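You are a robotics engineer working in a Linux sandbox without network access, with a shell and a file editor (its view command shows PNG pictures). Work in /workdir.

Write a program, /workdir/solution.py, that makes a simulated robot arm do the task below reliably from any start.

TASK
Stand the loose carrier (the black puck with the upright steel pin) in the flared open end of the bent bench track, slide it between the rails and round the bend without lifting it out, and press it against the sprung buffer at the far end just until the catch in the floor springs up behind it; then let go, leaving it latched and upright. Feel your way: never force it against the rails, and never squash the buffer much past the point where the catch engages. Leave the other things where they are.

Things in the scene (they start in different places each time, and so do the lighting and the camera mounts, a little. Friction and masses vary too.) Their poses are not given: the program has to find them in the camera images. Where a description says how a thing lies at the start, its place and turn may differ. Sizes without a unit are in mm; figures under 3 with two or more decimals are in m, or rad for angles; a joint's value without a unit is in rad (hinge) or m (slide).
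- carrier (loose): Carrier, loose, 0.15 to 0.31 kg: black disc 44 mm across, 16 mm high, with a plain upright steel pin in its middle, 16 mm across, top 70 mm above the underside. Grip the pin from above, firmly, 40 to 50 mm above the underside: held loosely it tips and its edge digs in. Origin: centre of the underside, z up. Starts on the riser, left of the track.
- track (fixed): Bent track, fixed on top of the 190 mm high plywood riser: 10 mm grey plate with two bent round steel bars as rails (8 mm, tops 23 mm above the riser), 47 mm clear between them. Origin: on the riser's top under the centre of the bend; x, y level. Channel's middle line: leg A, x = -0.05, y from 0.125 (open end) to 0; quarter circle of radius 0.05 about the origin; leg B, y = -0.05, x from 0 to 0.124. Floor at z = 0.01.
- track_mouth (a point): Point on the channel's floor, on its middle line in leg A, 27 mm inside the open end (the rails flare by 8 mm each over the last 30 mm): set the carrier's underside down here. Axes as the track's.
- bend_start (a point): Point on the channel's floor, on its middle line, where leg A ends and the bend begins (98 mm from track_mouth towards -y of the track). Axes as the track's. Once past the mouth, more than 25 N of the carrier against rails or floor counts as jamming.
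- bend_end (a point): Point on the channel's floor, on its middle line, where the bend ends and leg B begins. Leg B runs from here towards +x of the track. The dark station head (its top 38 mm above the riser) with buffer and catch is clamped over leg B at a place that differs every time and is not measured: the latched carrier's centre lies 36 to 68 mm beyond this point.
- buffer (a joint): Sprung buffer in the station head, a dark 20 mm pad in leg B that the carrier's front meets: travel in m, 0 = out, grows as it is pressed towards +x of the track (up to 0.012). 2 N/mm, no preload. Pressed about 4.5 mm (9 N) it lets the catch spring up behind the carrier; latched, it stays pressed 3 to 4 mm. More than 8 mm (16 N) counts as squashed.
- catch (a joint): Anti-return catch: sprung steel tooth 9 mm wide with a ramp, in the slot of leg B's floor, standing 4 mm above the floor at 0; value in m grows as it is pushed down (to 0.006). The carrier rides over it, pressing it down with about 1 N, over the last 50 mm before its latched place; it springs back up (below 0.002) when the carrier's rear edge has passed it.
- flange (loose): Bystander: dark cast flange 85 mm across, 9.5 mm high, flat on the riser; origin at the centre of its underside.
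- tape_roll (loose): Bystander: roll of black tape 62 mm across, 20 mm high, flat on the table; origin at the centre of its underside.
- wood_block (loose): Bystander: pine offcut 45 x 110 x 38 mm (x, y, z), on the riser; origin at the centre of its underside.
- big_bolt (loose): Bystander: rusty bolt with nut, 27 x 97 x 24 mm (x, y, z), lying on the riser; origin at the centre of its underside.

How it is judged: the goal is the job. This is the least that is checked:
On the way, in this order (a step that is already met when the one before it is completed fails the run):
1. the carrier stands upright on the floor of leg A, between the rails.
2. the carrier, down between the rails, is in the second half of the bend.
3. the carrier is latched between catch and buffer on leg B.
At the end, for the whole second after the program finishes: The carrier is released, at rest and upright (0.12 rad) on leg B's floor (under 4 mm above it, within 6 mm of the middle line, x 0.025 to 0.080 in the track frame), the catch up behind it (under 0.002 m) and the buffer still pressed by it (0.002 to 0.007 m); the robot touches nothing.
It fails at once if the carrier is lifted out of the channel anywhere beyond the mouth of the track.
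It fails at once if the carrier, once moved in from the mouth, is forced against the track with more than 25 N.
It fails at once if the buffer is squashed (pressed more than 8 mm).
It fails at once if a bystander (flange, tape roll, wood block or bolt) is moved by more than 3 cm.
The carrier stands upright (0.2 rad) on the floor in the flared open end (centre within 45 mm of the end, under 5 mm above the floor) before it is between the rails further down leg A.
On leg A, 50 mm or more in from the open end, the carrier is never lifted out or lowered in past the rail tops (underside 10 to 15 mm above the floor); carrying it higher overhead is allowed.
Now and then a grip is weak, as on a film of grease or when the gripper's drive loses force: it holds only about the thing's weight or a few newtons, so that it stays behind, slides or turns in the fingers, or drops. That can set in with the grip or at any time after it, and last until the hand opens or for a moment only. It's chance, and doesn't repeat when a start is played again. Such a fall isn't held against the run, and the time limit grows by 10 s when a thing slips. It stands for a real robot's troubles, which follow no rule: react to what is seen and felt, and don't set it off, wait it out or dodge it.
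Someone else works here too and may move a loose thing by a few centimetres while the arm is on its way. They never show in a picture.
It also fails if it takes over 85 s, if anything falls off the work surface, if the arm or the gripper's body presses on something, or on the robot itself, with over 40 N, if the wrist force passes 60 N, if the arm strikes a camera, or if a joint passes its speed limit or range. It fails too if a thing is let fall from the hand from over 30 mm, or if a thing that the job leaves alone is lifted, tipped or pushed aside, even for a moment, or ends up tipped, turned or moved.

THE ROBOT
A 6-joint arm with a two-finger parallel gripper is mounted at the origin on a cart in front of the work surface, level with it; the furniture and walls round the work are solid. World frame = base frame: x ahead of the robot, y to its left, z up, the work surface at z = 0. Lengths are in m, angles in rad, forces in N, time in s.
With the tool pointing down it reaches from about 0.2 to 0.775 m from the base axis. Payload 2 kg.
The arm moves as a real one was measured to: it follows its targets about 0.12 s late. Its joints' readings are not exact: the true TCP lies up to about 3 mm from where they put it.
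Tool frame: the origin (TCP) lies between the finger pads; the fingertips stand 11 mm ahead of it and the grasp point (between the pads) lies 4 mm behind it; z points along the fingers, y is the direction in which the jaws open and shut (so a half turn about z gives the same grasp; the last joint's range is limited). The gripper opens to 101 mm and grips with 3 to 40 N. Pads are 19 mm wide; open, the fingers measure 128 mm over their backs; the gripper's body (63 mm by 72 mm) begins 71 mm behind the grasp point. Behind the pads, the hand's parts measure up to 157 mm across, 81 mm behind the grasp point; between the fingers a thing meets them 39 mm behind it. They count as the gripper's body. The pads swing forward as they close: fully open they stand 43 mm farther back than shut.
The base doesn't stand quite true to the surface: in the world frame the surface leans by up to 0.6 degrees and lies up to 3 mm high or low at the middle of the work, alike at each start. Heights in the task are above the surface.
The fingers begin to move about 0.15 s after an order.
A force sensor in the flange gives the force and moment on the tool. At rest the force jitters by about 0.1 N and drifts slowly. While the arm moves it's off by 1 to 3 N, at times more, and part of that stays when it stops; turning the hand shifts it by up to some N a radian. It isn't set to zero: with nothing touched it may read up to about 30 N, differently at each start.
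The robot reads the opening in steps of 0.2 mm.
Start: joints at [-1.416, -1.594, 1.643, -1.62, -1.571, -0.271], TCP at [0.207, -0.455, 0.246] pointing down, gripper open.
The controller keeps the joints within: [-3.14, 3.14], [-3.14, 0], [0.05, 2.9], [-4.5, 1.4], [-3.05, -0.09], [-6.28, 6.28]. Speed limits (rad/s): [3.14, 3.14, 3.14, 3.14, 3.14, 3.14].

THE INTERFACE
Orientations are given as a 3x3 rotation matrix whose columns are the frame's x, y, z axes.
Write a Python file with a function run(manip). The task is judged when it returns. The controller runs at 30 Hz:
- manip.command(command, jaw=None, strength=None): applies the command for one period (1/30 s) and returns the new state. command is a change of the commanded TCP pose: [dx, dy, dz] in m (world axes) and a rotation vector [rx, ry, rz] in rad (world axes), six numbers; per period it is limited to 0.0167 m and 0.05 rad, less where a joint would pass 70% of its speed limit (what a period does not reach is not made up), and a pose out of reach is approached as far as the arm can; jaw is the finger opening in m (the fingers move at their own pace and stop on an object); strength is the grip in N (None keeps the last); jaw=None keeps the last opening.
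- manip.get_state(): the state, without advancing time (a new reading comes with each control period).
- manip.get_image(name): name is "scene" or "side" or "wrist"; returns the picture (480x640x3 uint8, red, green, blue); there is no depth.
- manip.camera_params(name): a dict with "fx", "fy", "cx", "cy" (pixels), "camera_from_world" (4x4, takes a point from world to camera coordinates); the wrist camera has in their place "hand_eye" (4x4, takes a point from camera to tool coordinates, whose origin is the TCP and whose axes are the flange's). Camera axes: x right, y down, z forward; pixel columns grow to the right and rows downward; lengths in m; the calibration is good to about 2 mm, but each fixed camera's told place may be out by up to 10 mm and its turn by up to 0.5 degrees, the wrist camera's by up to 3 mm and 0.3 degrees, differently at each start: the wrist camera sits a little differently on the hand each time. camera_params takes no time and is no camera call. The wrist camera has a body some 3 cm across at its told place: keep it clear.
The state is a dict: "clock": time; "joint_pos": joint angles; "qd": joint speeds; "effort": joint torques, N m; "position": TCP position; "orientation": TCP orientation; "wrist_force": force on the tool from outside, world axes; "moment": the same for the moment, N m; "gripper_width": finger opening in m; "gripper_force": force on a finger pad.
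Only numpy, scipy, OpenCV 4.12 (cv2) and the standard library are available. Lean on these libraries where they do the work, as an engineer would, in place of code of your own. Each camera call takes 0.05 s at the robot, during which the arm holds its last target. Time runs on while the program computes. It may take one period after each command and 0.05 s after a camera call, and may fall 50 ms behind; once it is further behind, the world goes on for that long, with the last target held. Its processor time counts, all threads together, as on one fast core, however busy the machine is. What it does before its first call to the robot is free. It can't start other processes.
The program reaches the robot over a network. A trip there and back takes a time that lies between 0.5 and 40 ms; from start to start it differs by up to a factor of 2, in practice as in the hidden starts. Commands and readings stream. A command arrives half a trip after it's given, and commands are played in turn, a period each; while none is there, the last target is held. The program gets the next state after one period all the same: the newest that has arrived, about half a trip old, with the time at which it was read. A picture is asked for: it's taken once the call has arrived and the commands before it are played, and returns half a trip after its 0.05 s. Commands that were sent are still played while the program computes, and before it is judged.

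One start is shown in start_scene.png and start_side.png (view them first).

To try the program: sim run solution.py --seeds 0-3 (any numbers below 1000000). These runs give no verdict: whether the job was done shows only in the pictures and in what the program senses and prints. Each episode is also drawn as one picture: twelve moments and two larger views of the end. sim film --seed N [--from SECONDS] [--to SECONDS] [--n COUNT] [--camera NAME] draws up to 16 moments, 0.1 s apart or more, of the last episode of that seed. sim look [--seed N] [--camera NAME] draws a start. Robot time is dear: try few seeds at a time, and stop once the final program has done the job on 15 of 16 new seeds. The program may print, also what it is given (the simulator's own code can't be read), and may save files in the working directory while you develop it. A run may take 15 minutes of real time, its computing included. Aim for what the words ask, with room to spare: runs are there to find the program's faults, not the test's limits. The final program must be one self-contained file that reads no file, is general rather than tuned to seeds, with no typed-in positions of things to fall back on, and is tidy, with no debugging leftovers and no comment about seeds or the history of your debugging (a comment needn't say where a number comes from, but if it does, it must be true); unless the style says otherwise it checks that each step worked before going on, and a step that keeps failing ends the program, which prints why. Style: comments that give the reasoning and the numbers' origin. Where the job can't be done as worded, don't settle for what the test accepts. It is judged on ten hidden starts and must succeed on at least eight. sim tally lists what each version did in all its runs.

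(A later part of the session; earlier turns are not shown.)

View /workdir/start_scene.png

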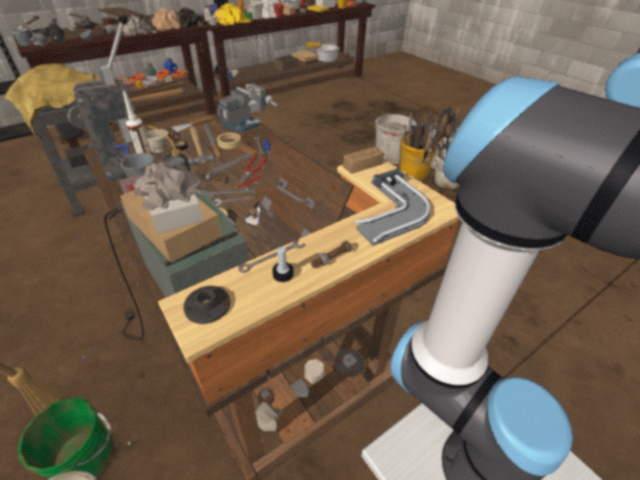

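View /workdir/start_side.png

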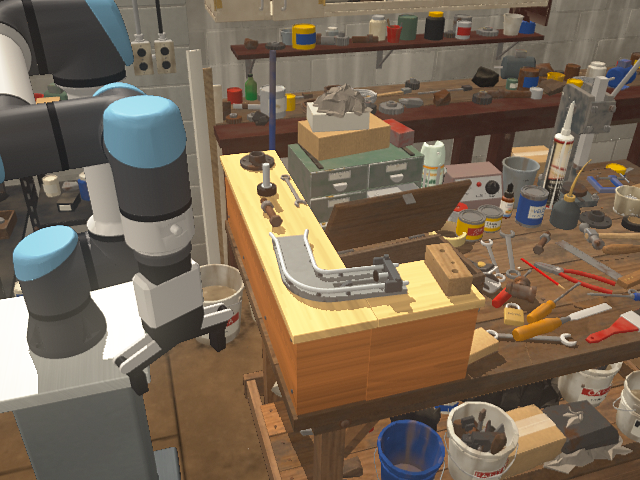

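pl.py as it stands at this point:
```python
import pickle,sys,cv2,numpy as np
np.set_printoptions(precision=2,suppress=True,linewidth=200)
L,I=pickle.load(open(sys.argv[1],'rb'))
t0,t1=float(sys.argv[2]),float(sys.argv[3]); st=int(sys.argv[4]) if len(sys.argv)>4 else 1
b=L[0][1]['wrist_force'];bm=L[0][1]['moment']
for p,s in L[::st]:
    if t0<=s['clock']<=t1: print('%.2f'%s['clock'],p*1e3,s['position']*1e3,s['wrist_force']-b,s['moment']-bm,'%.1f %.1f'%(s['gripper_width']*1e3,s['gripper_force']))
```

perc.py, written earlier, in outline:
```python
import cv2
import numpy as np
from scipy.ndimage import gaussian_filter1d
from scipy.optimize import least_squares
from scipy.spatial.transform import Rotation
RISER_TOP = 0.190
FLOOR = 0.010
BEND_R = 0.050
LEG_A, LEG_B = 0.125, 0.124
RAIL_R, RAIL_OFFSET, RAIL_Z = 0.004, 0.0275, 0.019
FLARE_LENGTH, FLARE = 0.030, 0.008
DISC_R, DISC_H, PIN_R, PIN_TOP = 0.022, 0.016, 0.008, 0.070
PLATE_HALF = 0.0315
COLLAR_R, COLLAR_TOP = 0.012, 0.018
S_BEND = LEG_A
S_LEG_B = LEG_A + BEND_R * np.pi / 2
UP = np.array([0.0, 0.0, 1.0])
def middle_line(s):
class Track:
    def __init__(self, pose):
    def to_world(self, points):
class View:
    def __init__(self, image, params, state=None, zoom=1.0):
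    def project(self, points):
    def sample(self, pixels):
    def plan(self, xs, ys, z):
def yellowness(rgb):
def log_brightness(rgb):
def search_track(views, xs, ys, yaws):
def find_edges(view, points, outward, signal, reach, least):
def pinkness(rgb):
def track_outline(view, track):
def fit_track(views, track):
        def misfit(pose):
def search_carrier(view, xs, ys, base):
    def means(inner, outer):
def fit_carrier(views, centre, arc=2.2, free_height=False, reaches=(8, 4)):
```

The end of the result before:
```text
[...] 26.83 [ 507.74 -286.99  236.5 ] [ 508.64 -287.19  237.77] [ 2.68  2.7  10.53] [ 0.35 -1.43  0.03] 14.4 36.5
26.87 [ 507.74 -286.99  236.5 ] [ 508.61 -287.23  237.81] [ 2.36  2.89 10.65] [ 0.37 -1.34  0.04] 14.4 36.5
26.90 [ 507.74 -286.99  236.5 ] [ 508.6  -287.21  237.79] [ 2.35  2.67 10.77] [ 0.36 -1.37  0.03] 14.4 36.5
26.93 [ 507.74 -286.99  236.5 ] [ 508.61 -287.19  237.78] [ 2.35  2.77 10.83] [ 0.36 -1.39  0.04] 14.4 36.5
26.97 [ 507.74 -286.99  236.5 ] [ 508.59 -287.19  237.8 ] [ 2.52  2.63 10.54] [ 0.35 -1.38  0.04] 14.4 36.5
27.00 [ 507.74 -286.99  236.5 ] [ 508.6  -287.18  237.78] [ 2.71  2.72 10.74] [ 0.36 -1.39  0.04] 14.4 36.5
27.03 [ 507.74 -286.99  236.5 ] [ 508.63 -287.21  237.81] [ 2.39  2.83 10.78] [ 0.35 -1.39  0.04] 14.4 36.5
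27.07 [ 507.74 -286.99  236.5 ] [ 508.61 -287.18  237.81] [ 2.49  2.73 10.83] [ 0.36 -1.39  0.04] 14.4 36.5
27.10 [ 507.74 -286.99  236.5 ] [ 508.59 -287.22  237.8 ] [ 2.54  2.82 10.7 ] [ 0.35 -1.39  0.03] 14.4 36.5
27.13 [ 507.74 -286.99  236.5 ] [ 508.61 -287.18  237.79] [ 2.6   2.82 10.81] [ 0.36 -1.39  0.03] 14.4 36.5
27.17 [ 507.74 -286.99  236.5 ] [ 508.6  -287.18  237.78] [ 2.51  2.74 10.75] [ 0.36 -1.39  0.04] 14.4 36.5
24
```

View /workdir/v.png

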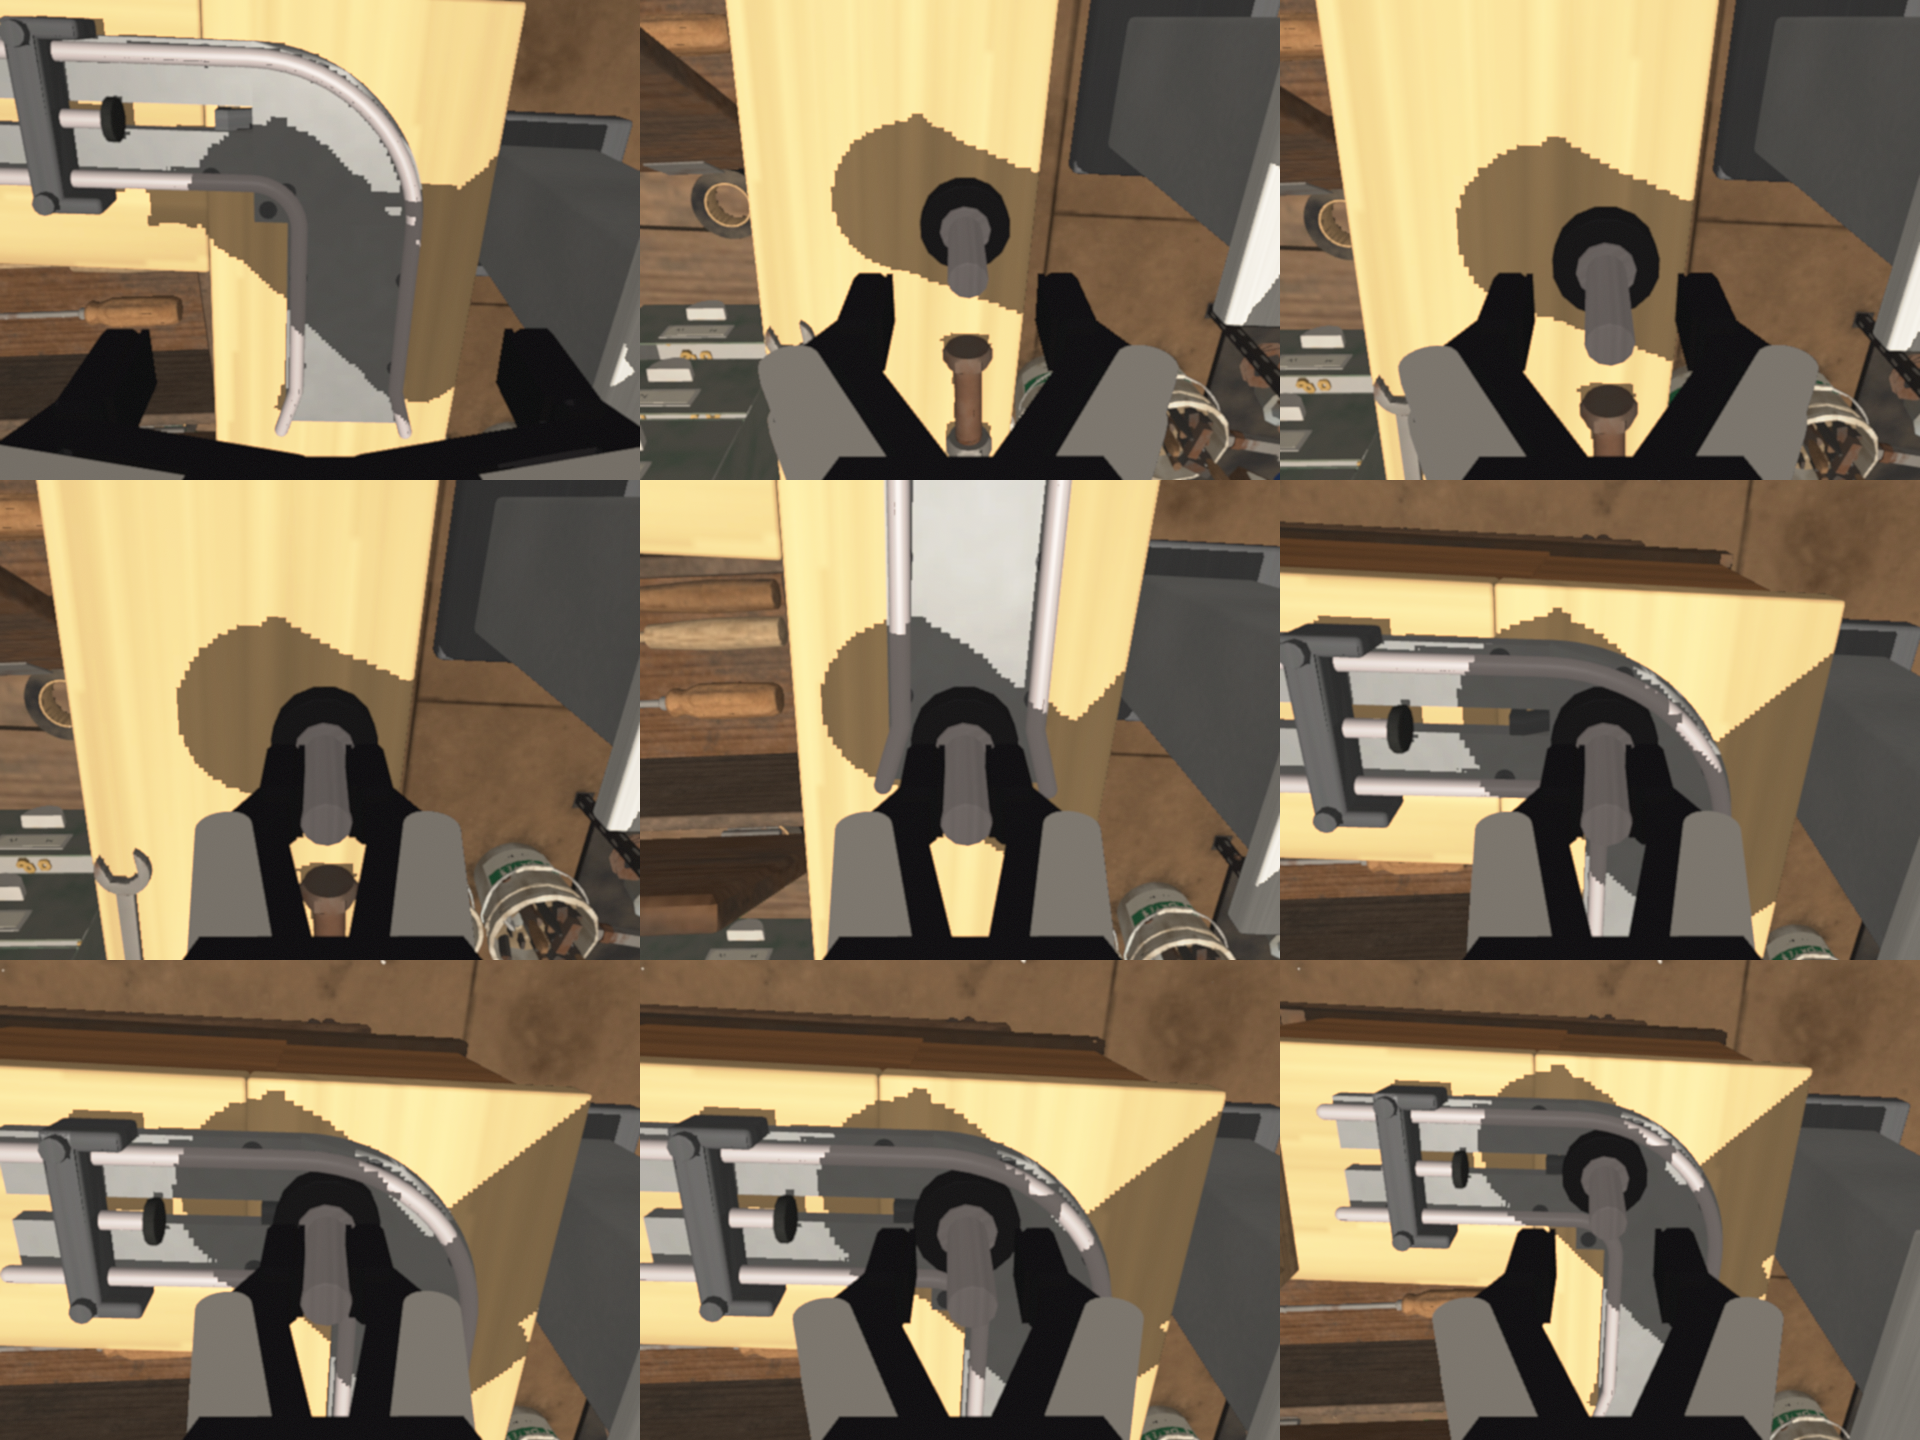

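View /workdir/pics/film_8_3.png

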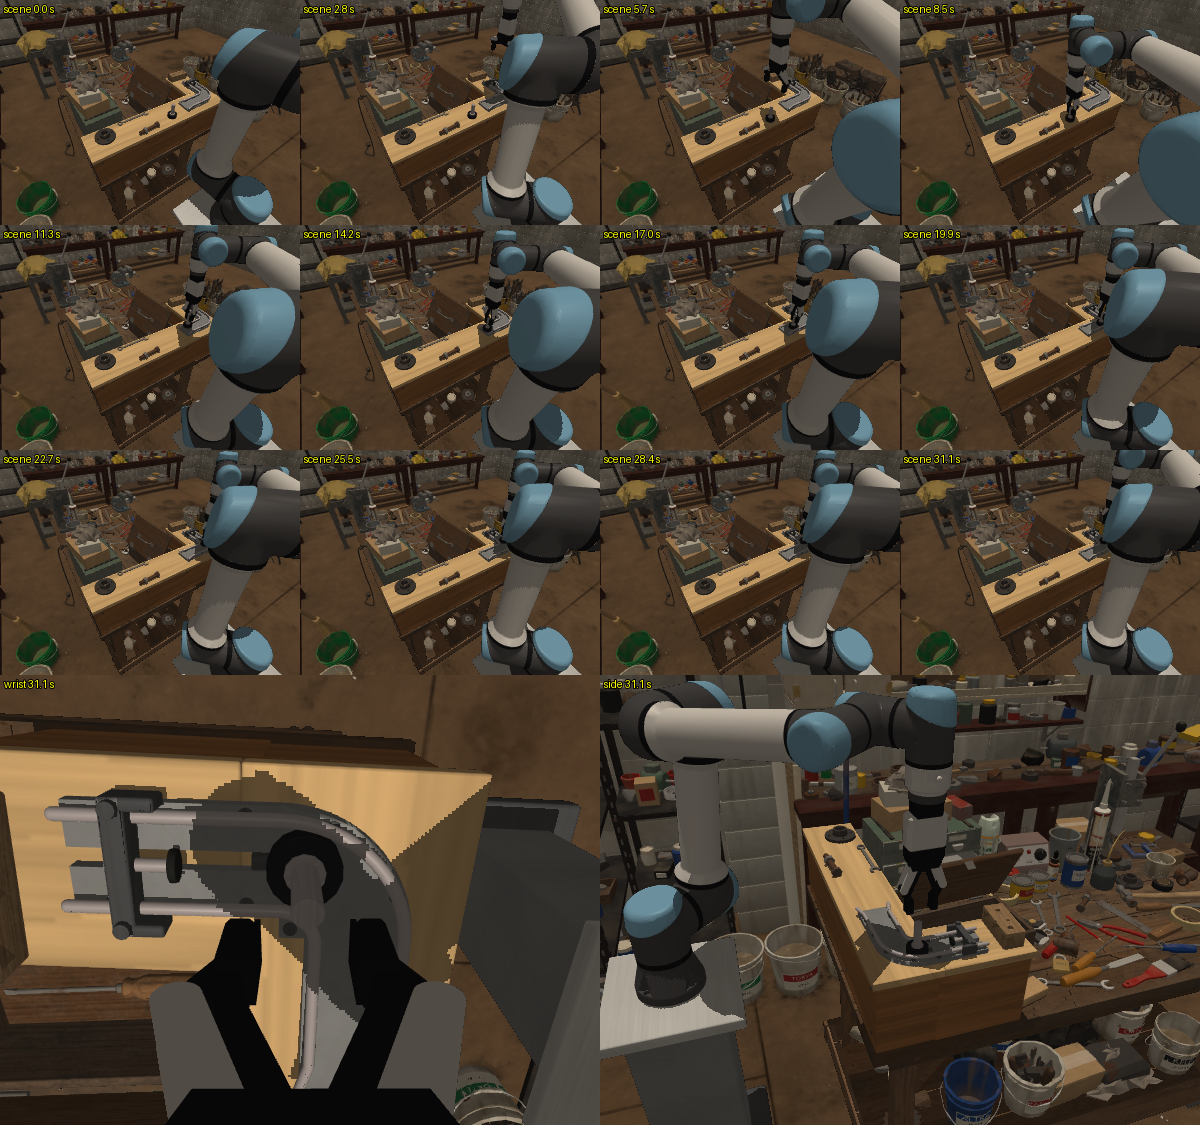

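```bash
cd /workdir; python3 pl.py log/305985.pkl 25.2 27.3 3; python3 pl.py log/317310.pkl 27.2 30 4; cat > t5.py <<'E'
import pickle
from perc import *
np.set_printoptions(precision=4,suppress=True)
rows=[]
for f,pose,z in (('305985',[ 0.5007,-0.2488,0.1915,0.0033],.9766),('317310',[ 0.5054,-0.2364,0.1864,-0.0935],.9819)):
    L,I=pickle.load(open(f'log/{f}.pkl','rb'));T=Track(pose)
    r=[]
    for k in (2,3,-4,-3,-2,-1):
        n,im,p,s=I[k];v=View(im,p,s,z)
        X,Y=np.meshgrid(np.arange(-.04,.11,.00016),np.arange(-.02,-.08,-.00016))
        o=v.sample(v.project(T.to_world(np.stack([X,Y,0*X+.01],-1))))
        o=(255*(o/255)**.55).astype('u1')
        for x in range(-40,110,10): cv2.line(o,(int((x+40)/.16),0),(int((x+40)/.16),20 if x else 60),(255,0,0))
        r.append(o[20:-40] if 0 else o[:320])
        print((s['position']-T.origin)@T.axes,Rotation.from_matrix(s['orientation']@I[3][3]['orientation'].T).as_rotvec())
    rows.append(np.vstack(r))
cv2.imwrite('v.png',np.hstack(rows)[...,::-1])
E
python3 t5.py
```

View /workdir/v.png

```text
25.28 [ 490.44 -298.21  241.98] [ 490.05 -298.51  242.76] [-10.21   2.62  11.56] [0.84 3.44 0.05] 14.4 36.6
25.38 [ 490.14 -298.16  241.98] [ 489.9  -298.41  242.73] [-8.82  2.35 11.02] [0.81 3.01 0.05] 14.4 36.4
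25.48 [ 489.85 -298.11  241.98] [ 489.71 -298.35  242.7 ] [-7.71  1.78 10.51] [0.76 2.57 0.05] 14.4 36.3
25.58 [ 489.55 -298.06  241.98] [ 489.53 -298.32  242.71] [-6.66  2.03  9.57] [0.73 2.14 0.04] 14.4 36.2
25.68 [ 489.25 -298.01  241.98] [ 489.39 -298.21  242.67] [-5.37  1.43  9.09] [0.66 1.7  0.03] 14.4 36.1
25.78 [ 488.96 -297.97  241.98] [ 489.2  -298.15  242.67] [-4.05  1.63  8.64] [0.6  1.26 0.04] 14.4 35.9
25.88 [ 488.66 -297.92  241.98] [ 489.05 -298.09  242.69] [-2.75  1.18  8.09] [0.52 0.83 0.03] 14.4 35.8
25.98 [ 488.36 -297.87  241.98] [ 488.84 -298.05  242.64] [-1.68  0.83  6.42] [0.44 0.49 0.02] 14.4 35.7
26.08 [ 488.07 -297.82  241.98] [ 488.6  -298.01  242.64] [-1.36  1.08  5.41] [0.37 0.26 0.  ] 14.4 35.6
26.18 [ 487.77 -297.77  241.98] [ 488.33 -297.9   242.54] [-0.38  1.04  4.79] [0.34 0.17 0.01] 14.4 35.5
26.28 [ 487.48 -297.73  241.98] [ 487.99 -297.81  242.46] [-0.56  0.9   3.61] [0.31 0.15 0.  ] 14.4 35.4
26.38 [ 487.18 -297.68  241.98] [ 487.69 -297.73  242.29] [-0.15  0.52  2.62] [ 0.3  0.1 -0. ] 14.4 35.3
26.48 [ 486.88 -297.63  241.98] [ 487.38 -297.67  242.23] [0.06 0.65 1.64] [0.28 0.05 0.  ] 14.4 35.1
26.58 [ 486.59 -297.58  241.98] [ 487.04 -297.64  242.17] [-0.16  0.62  0.94] [0.26 0.01 0.  ] 14.4 35.0
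26.68 [ 486.29 -297.53  241.98] [ 486.74 -297.52  242.08] [ 0.43  0.6  -0.05] [ 0.25 -0.03  0.  ] 14.4 34.9
26.78 [ 486.29 -297.53  241.98] [ 486.46 -297.48  242.02] [ 0.8   0.68 -0.52] [ 0.25 -0.15  0.  ] 14.4 34.9
26.88 [ 486.29 -297.53  241.98] [ 486.37 -297.46  241.97] [ 0.92  0.35 -0.5 ] [ 0.25 -0.2   0.  ] 14.4 34.9
26.98 [ 486.29 -297.53  241.98] [ 486.34 -297.43  241.99] [ 0.97  0.13 -0.53] [ 0.24 -0.21  0.01] 14.4 34.9
27.08 [ 486.29 -297.53  241.98] [ 486.34 -297.44  241.96] [ 0.77  0.08 -0.44] [ 0.25 -0.21  0.  ] 14.4 34.9
27.18 [ 486.29 -297.53  241.98] [ 486.35 -297.42  241.97] [ 0.91  0.3  -0.65] [ 0.25 -0.21  0.  ] 14.4 34.9
27.32 [ 508.49 -287.06  236.5 ] [ 508.61 -287.2   237.8 ] [ 2.4   2.5  10.75] [ 0.36 -1.39  0.03] 14.4 36.5
27.45 [ 508.74 -287.08  236.5 ] [ 508.95 -287.21  237.79] [-1.17  3.28 13.31] [ 0.7  -0.06  0.04] 14.4 36.7
27.58 [ 508.74 -287.08  236.5 ] [ 509.08 -287.24  237.79] [-2.38  3.86 14.08] [0.8  0.39 0.04] 14.4 36.8
27.72 [ 508.74 -287.08  236.5 ] [ 509.09 -287.26  237.85] [-2.32  3.87 14.01] [0.81 0.42 0.04] 14.4 36.7
27.85 [ 508.74 -287.08  236.5 ] [ 509.08 -287.23  237.76] [-0.86  1.83  3.38] [0.23 0.2  0.04] 15.9 3.7
27.98 [ 508.74 -287.08  236.5 ] [ 508.73 -287.06  236.58] [-0.66  1.5   0.22] [0.03 0.03 0.05] 32.2 0.0
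28.12 [ 508.74 -287.08  236.5 ] [ 508.72 -287.09  236.51] [-0.58  1.39  0.19] [0.02 0.03 0.04] 35.0 0.0
28.25 [ 508.74 -287.08  236.5 ] [ 508.74 -287.08  236.52] [-0.6   1.24  0.01] [0.02 0.02 0.05] 35.0 0.0
28.38 [ 508.74 -287.08  236.5 ] [ 508.73 -287.08  236.54] [-0.69  1.42  0.06] [0.02 0.03 0.05] 35.0 0.0
28.52 [ 508.74 -287.08  236.5 ] [ 508.71 -287.09  236.48] [-0.59  1.46  0.29] [0.02 0.03 0.04] 35.0 0.0
28.65 [ 508.74 -287.08  236.5 ] [ 508.71 -287.08  236.49] [-0.52  1.25  0.14] [0.03 0.03 0.05] 35.0 0.0
28.88 [ 508.74 -287.08  243.52] [ 508.65 -287.07  236.82] [-0.51  1.4  -0.08] [0.02 0.03 0.05] 35.0 0.0
29.01 [ 508.74 -287.08  261.29] [ 508.63 -286.96  243.48] [ 0.17  2.18 -1.4 ] [ 0.03 -0.    0.03] 35.0 0.0
29.14 [ 508.74 -287.08  281.5 ] [ 508.73 -287.1   259.88] [ 0.03  2.2  -0.58] [ 0.01 -0.    0.04] 35.0 0.0
29.27 [ 508.74 -287.08  294.69] [ 508.85 -287.2   279.28] [-1.04 -0.47 -0.02] [0.02 0.   0.04] 35.0 0.0
29.41 [ 508.74 -287.08  296.5 ] [ 508.88 -287.26  292.66] [0.3  1.48 0.93] [0.02 0.02 0.05] 35.0 0.0
29.54 [ 508.74 -287.08  296.5 ] [ 508.79 -287.18  296.17] [-0.25  1.24 -0.37] [0.02 0.02 0.05] 35.0 0.0
[ 0.0298 -0.0183  0.1785] [-0.0001 -0.      0.0003]
[-0.0346 -0.0005  0.0887] [0. 0. 0.]
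[-0.01   -0.05    0.0513] [-0.0015  0.0022 -0.0005]
[-0.0145 -0.0486  0.0505] [ 0.0001 -0.0002  0.0001]
[-0.0136 -0.0488  0.0505] [-0.0001 -0.      0.0001]
[-0.0136 -0.0489  0.1104] [-0.0002 -0.0001  0.    ]
[ 0.0203 -0.0209  0.1835] [0.     0.0001 0.0003]
[-0.0352 -0.0021  0.0938] [0. 0. 0.]
[ 0.0069 -0.0505  0.0512] [-0.0015  0.0016 -0.0005]
[ 0.0079 -0.0503  0.0514] [-0.0018 -0.0034  0.0002]
[ 0.008  -0.0502  0.0501] [ 0.  0. -0.]
[ 0.0081 -0.0502  0.1101] [-0.0001 -0.0001  0.    ]
```

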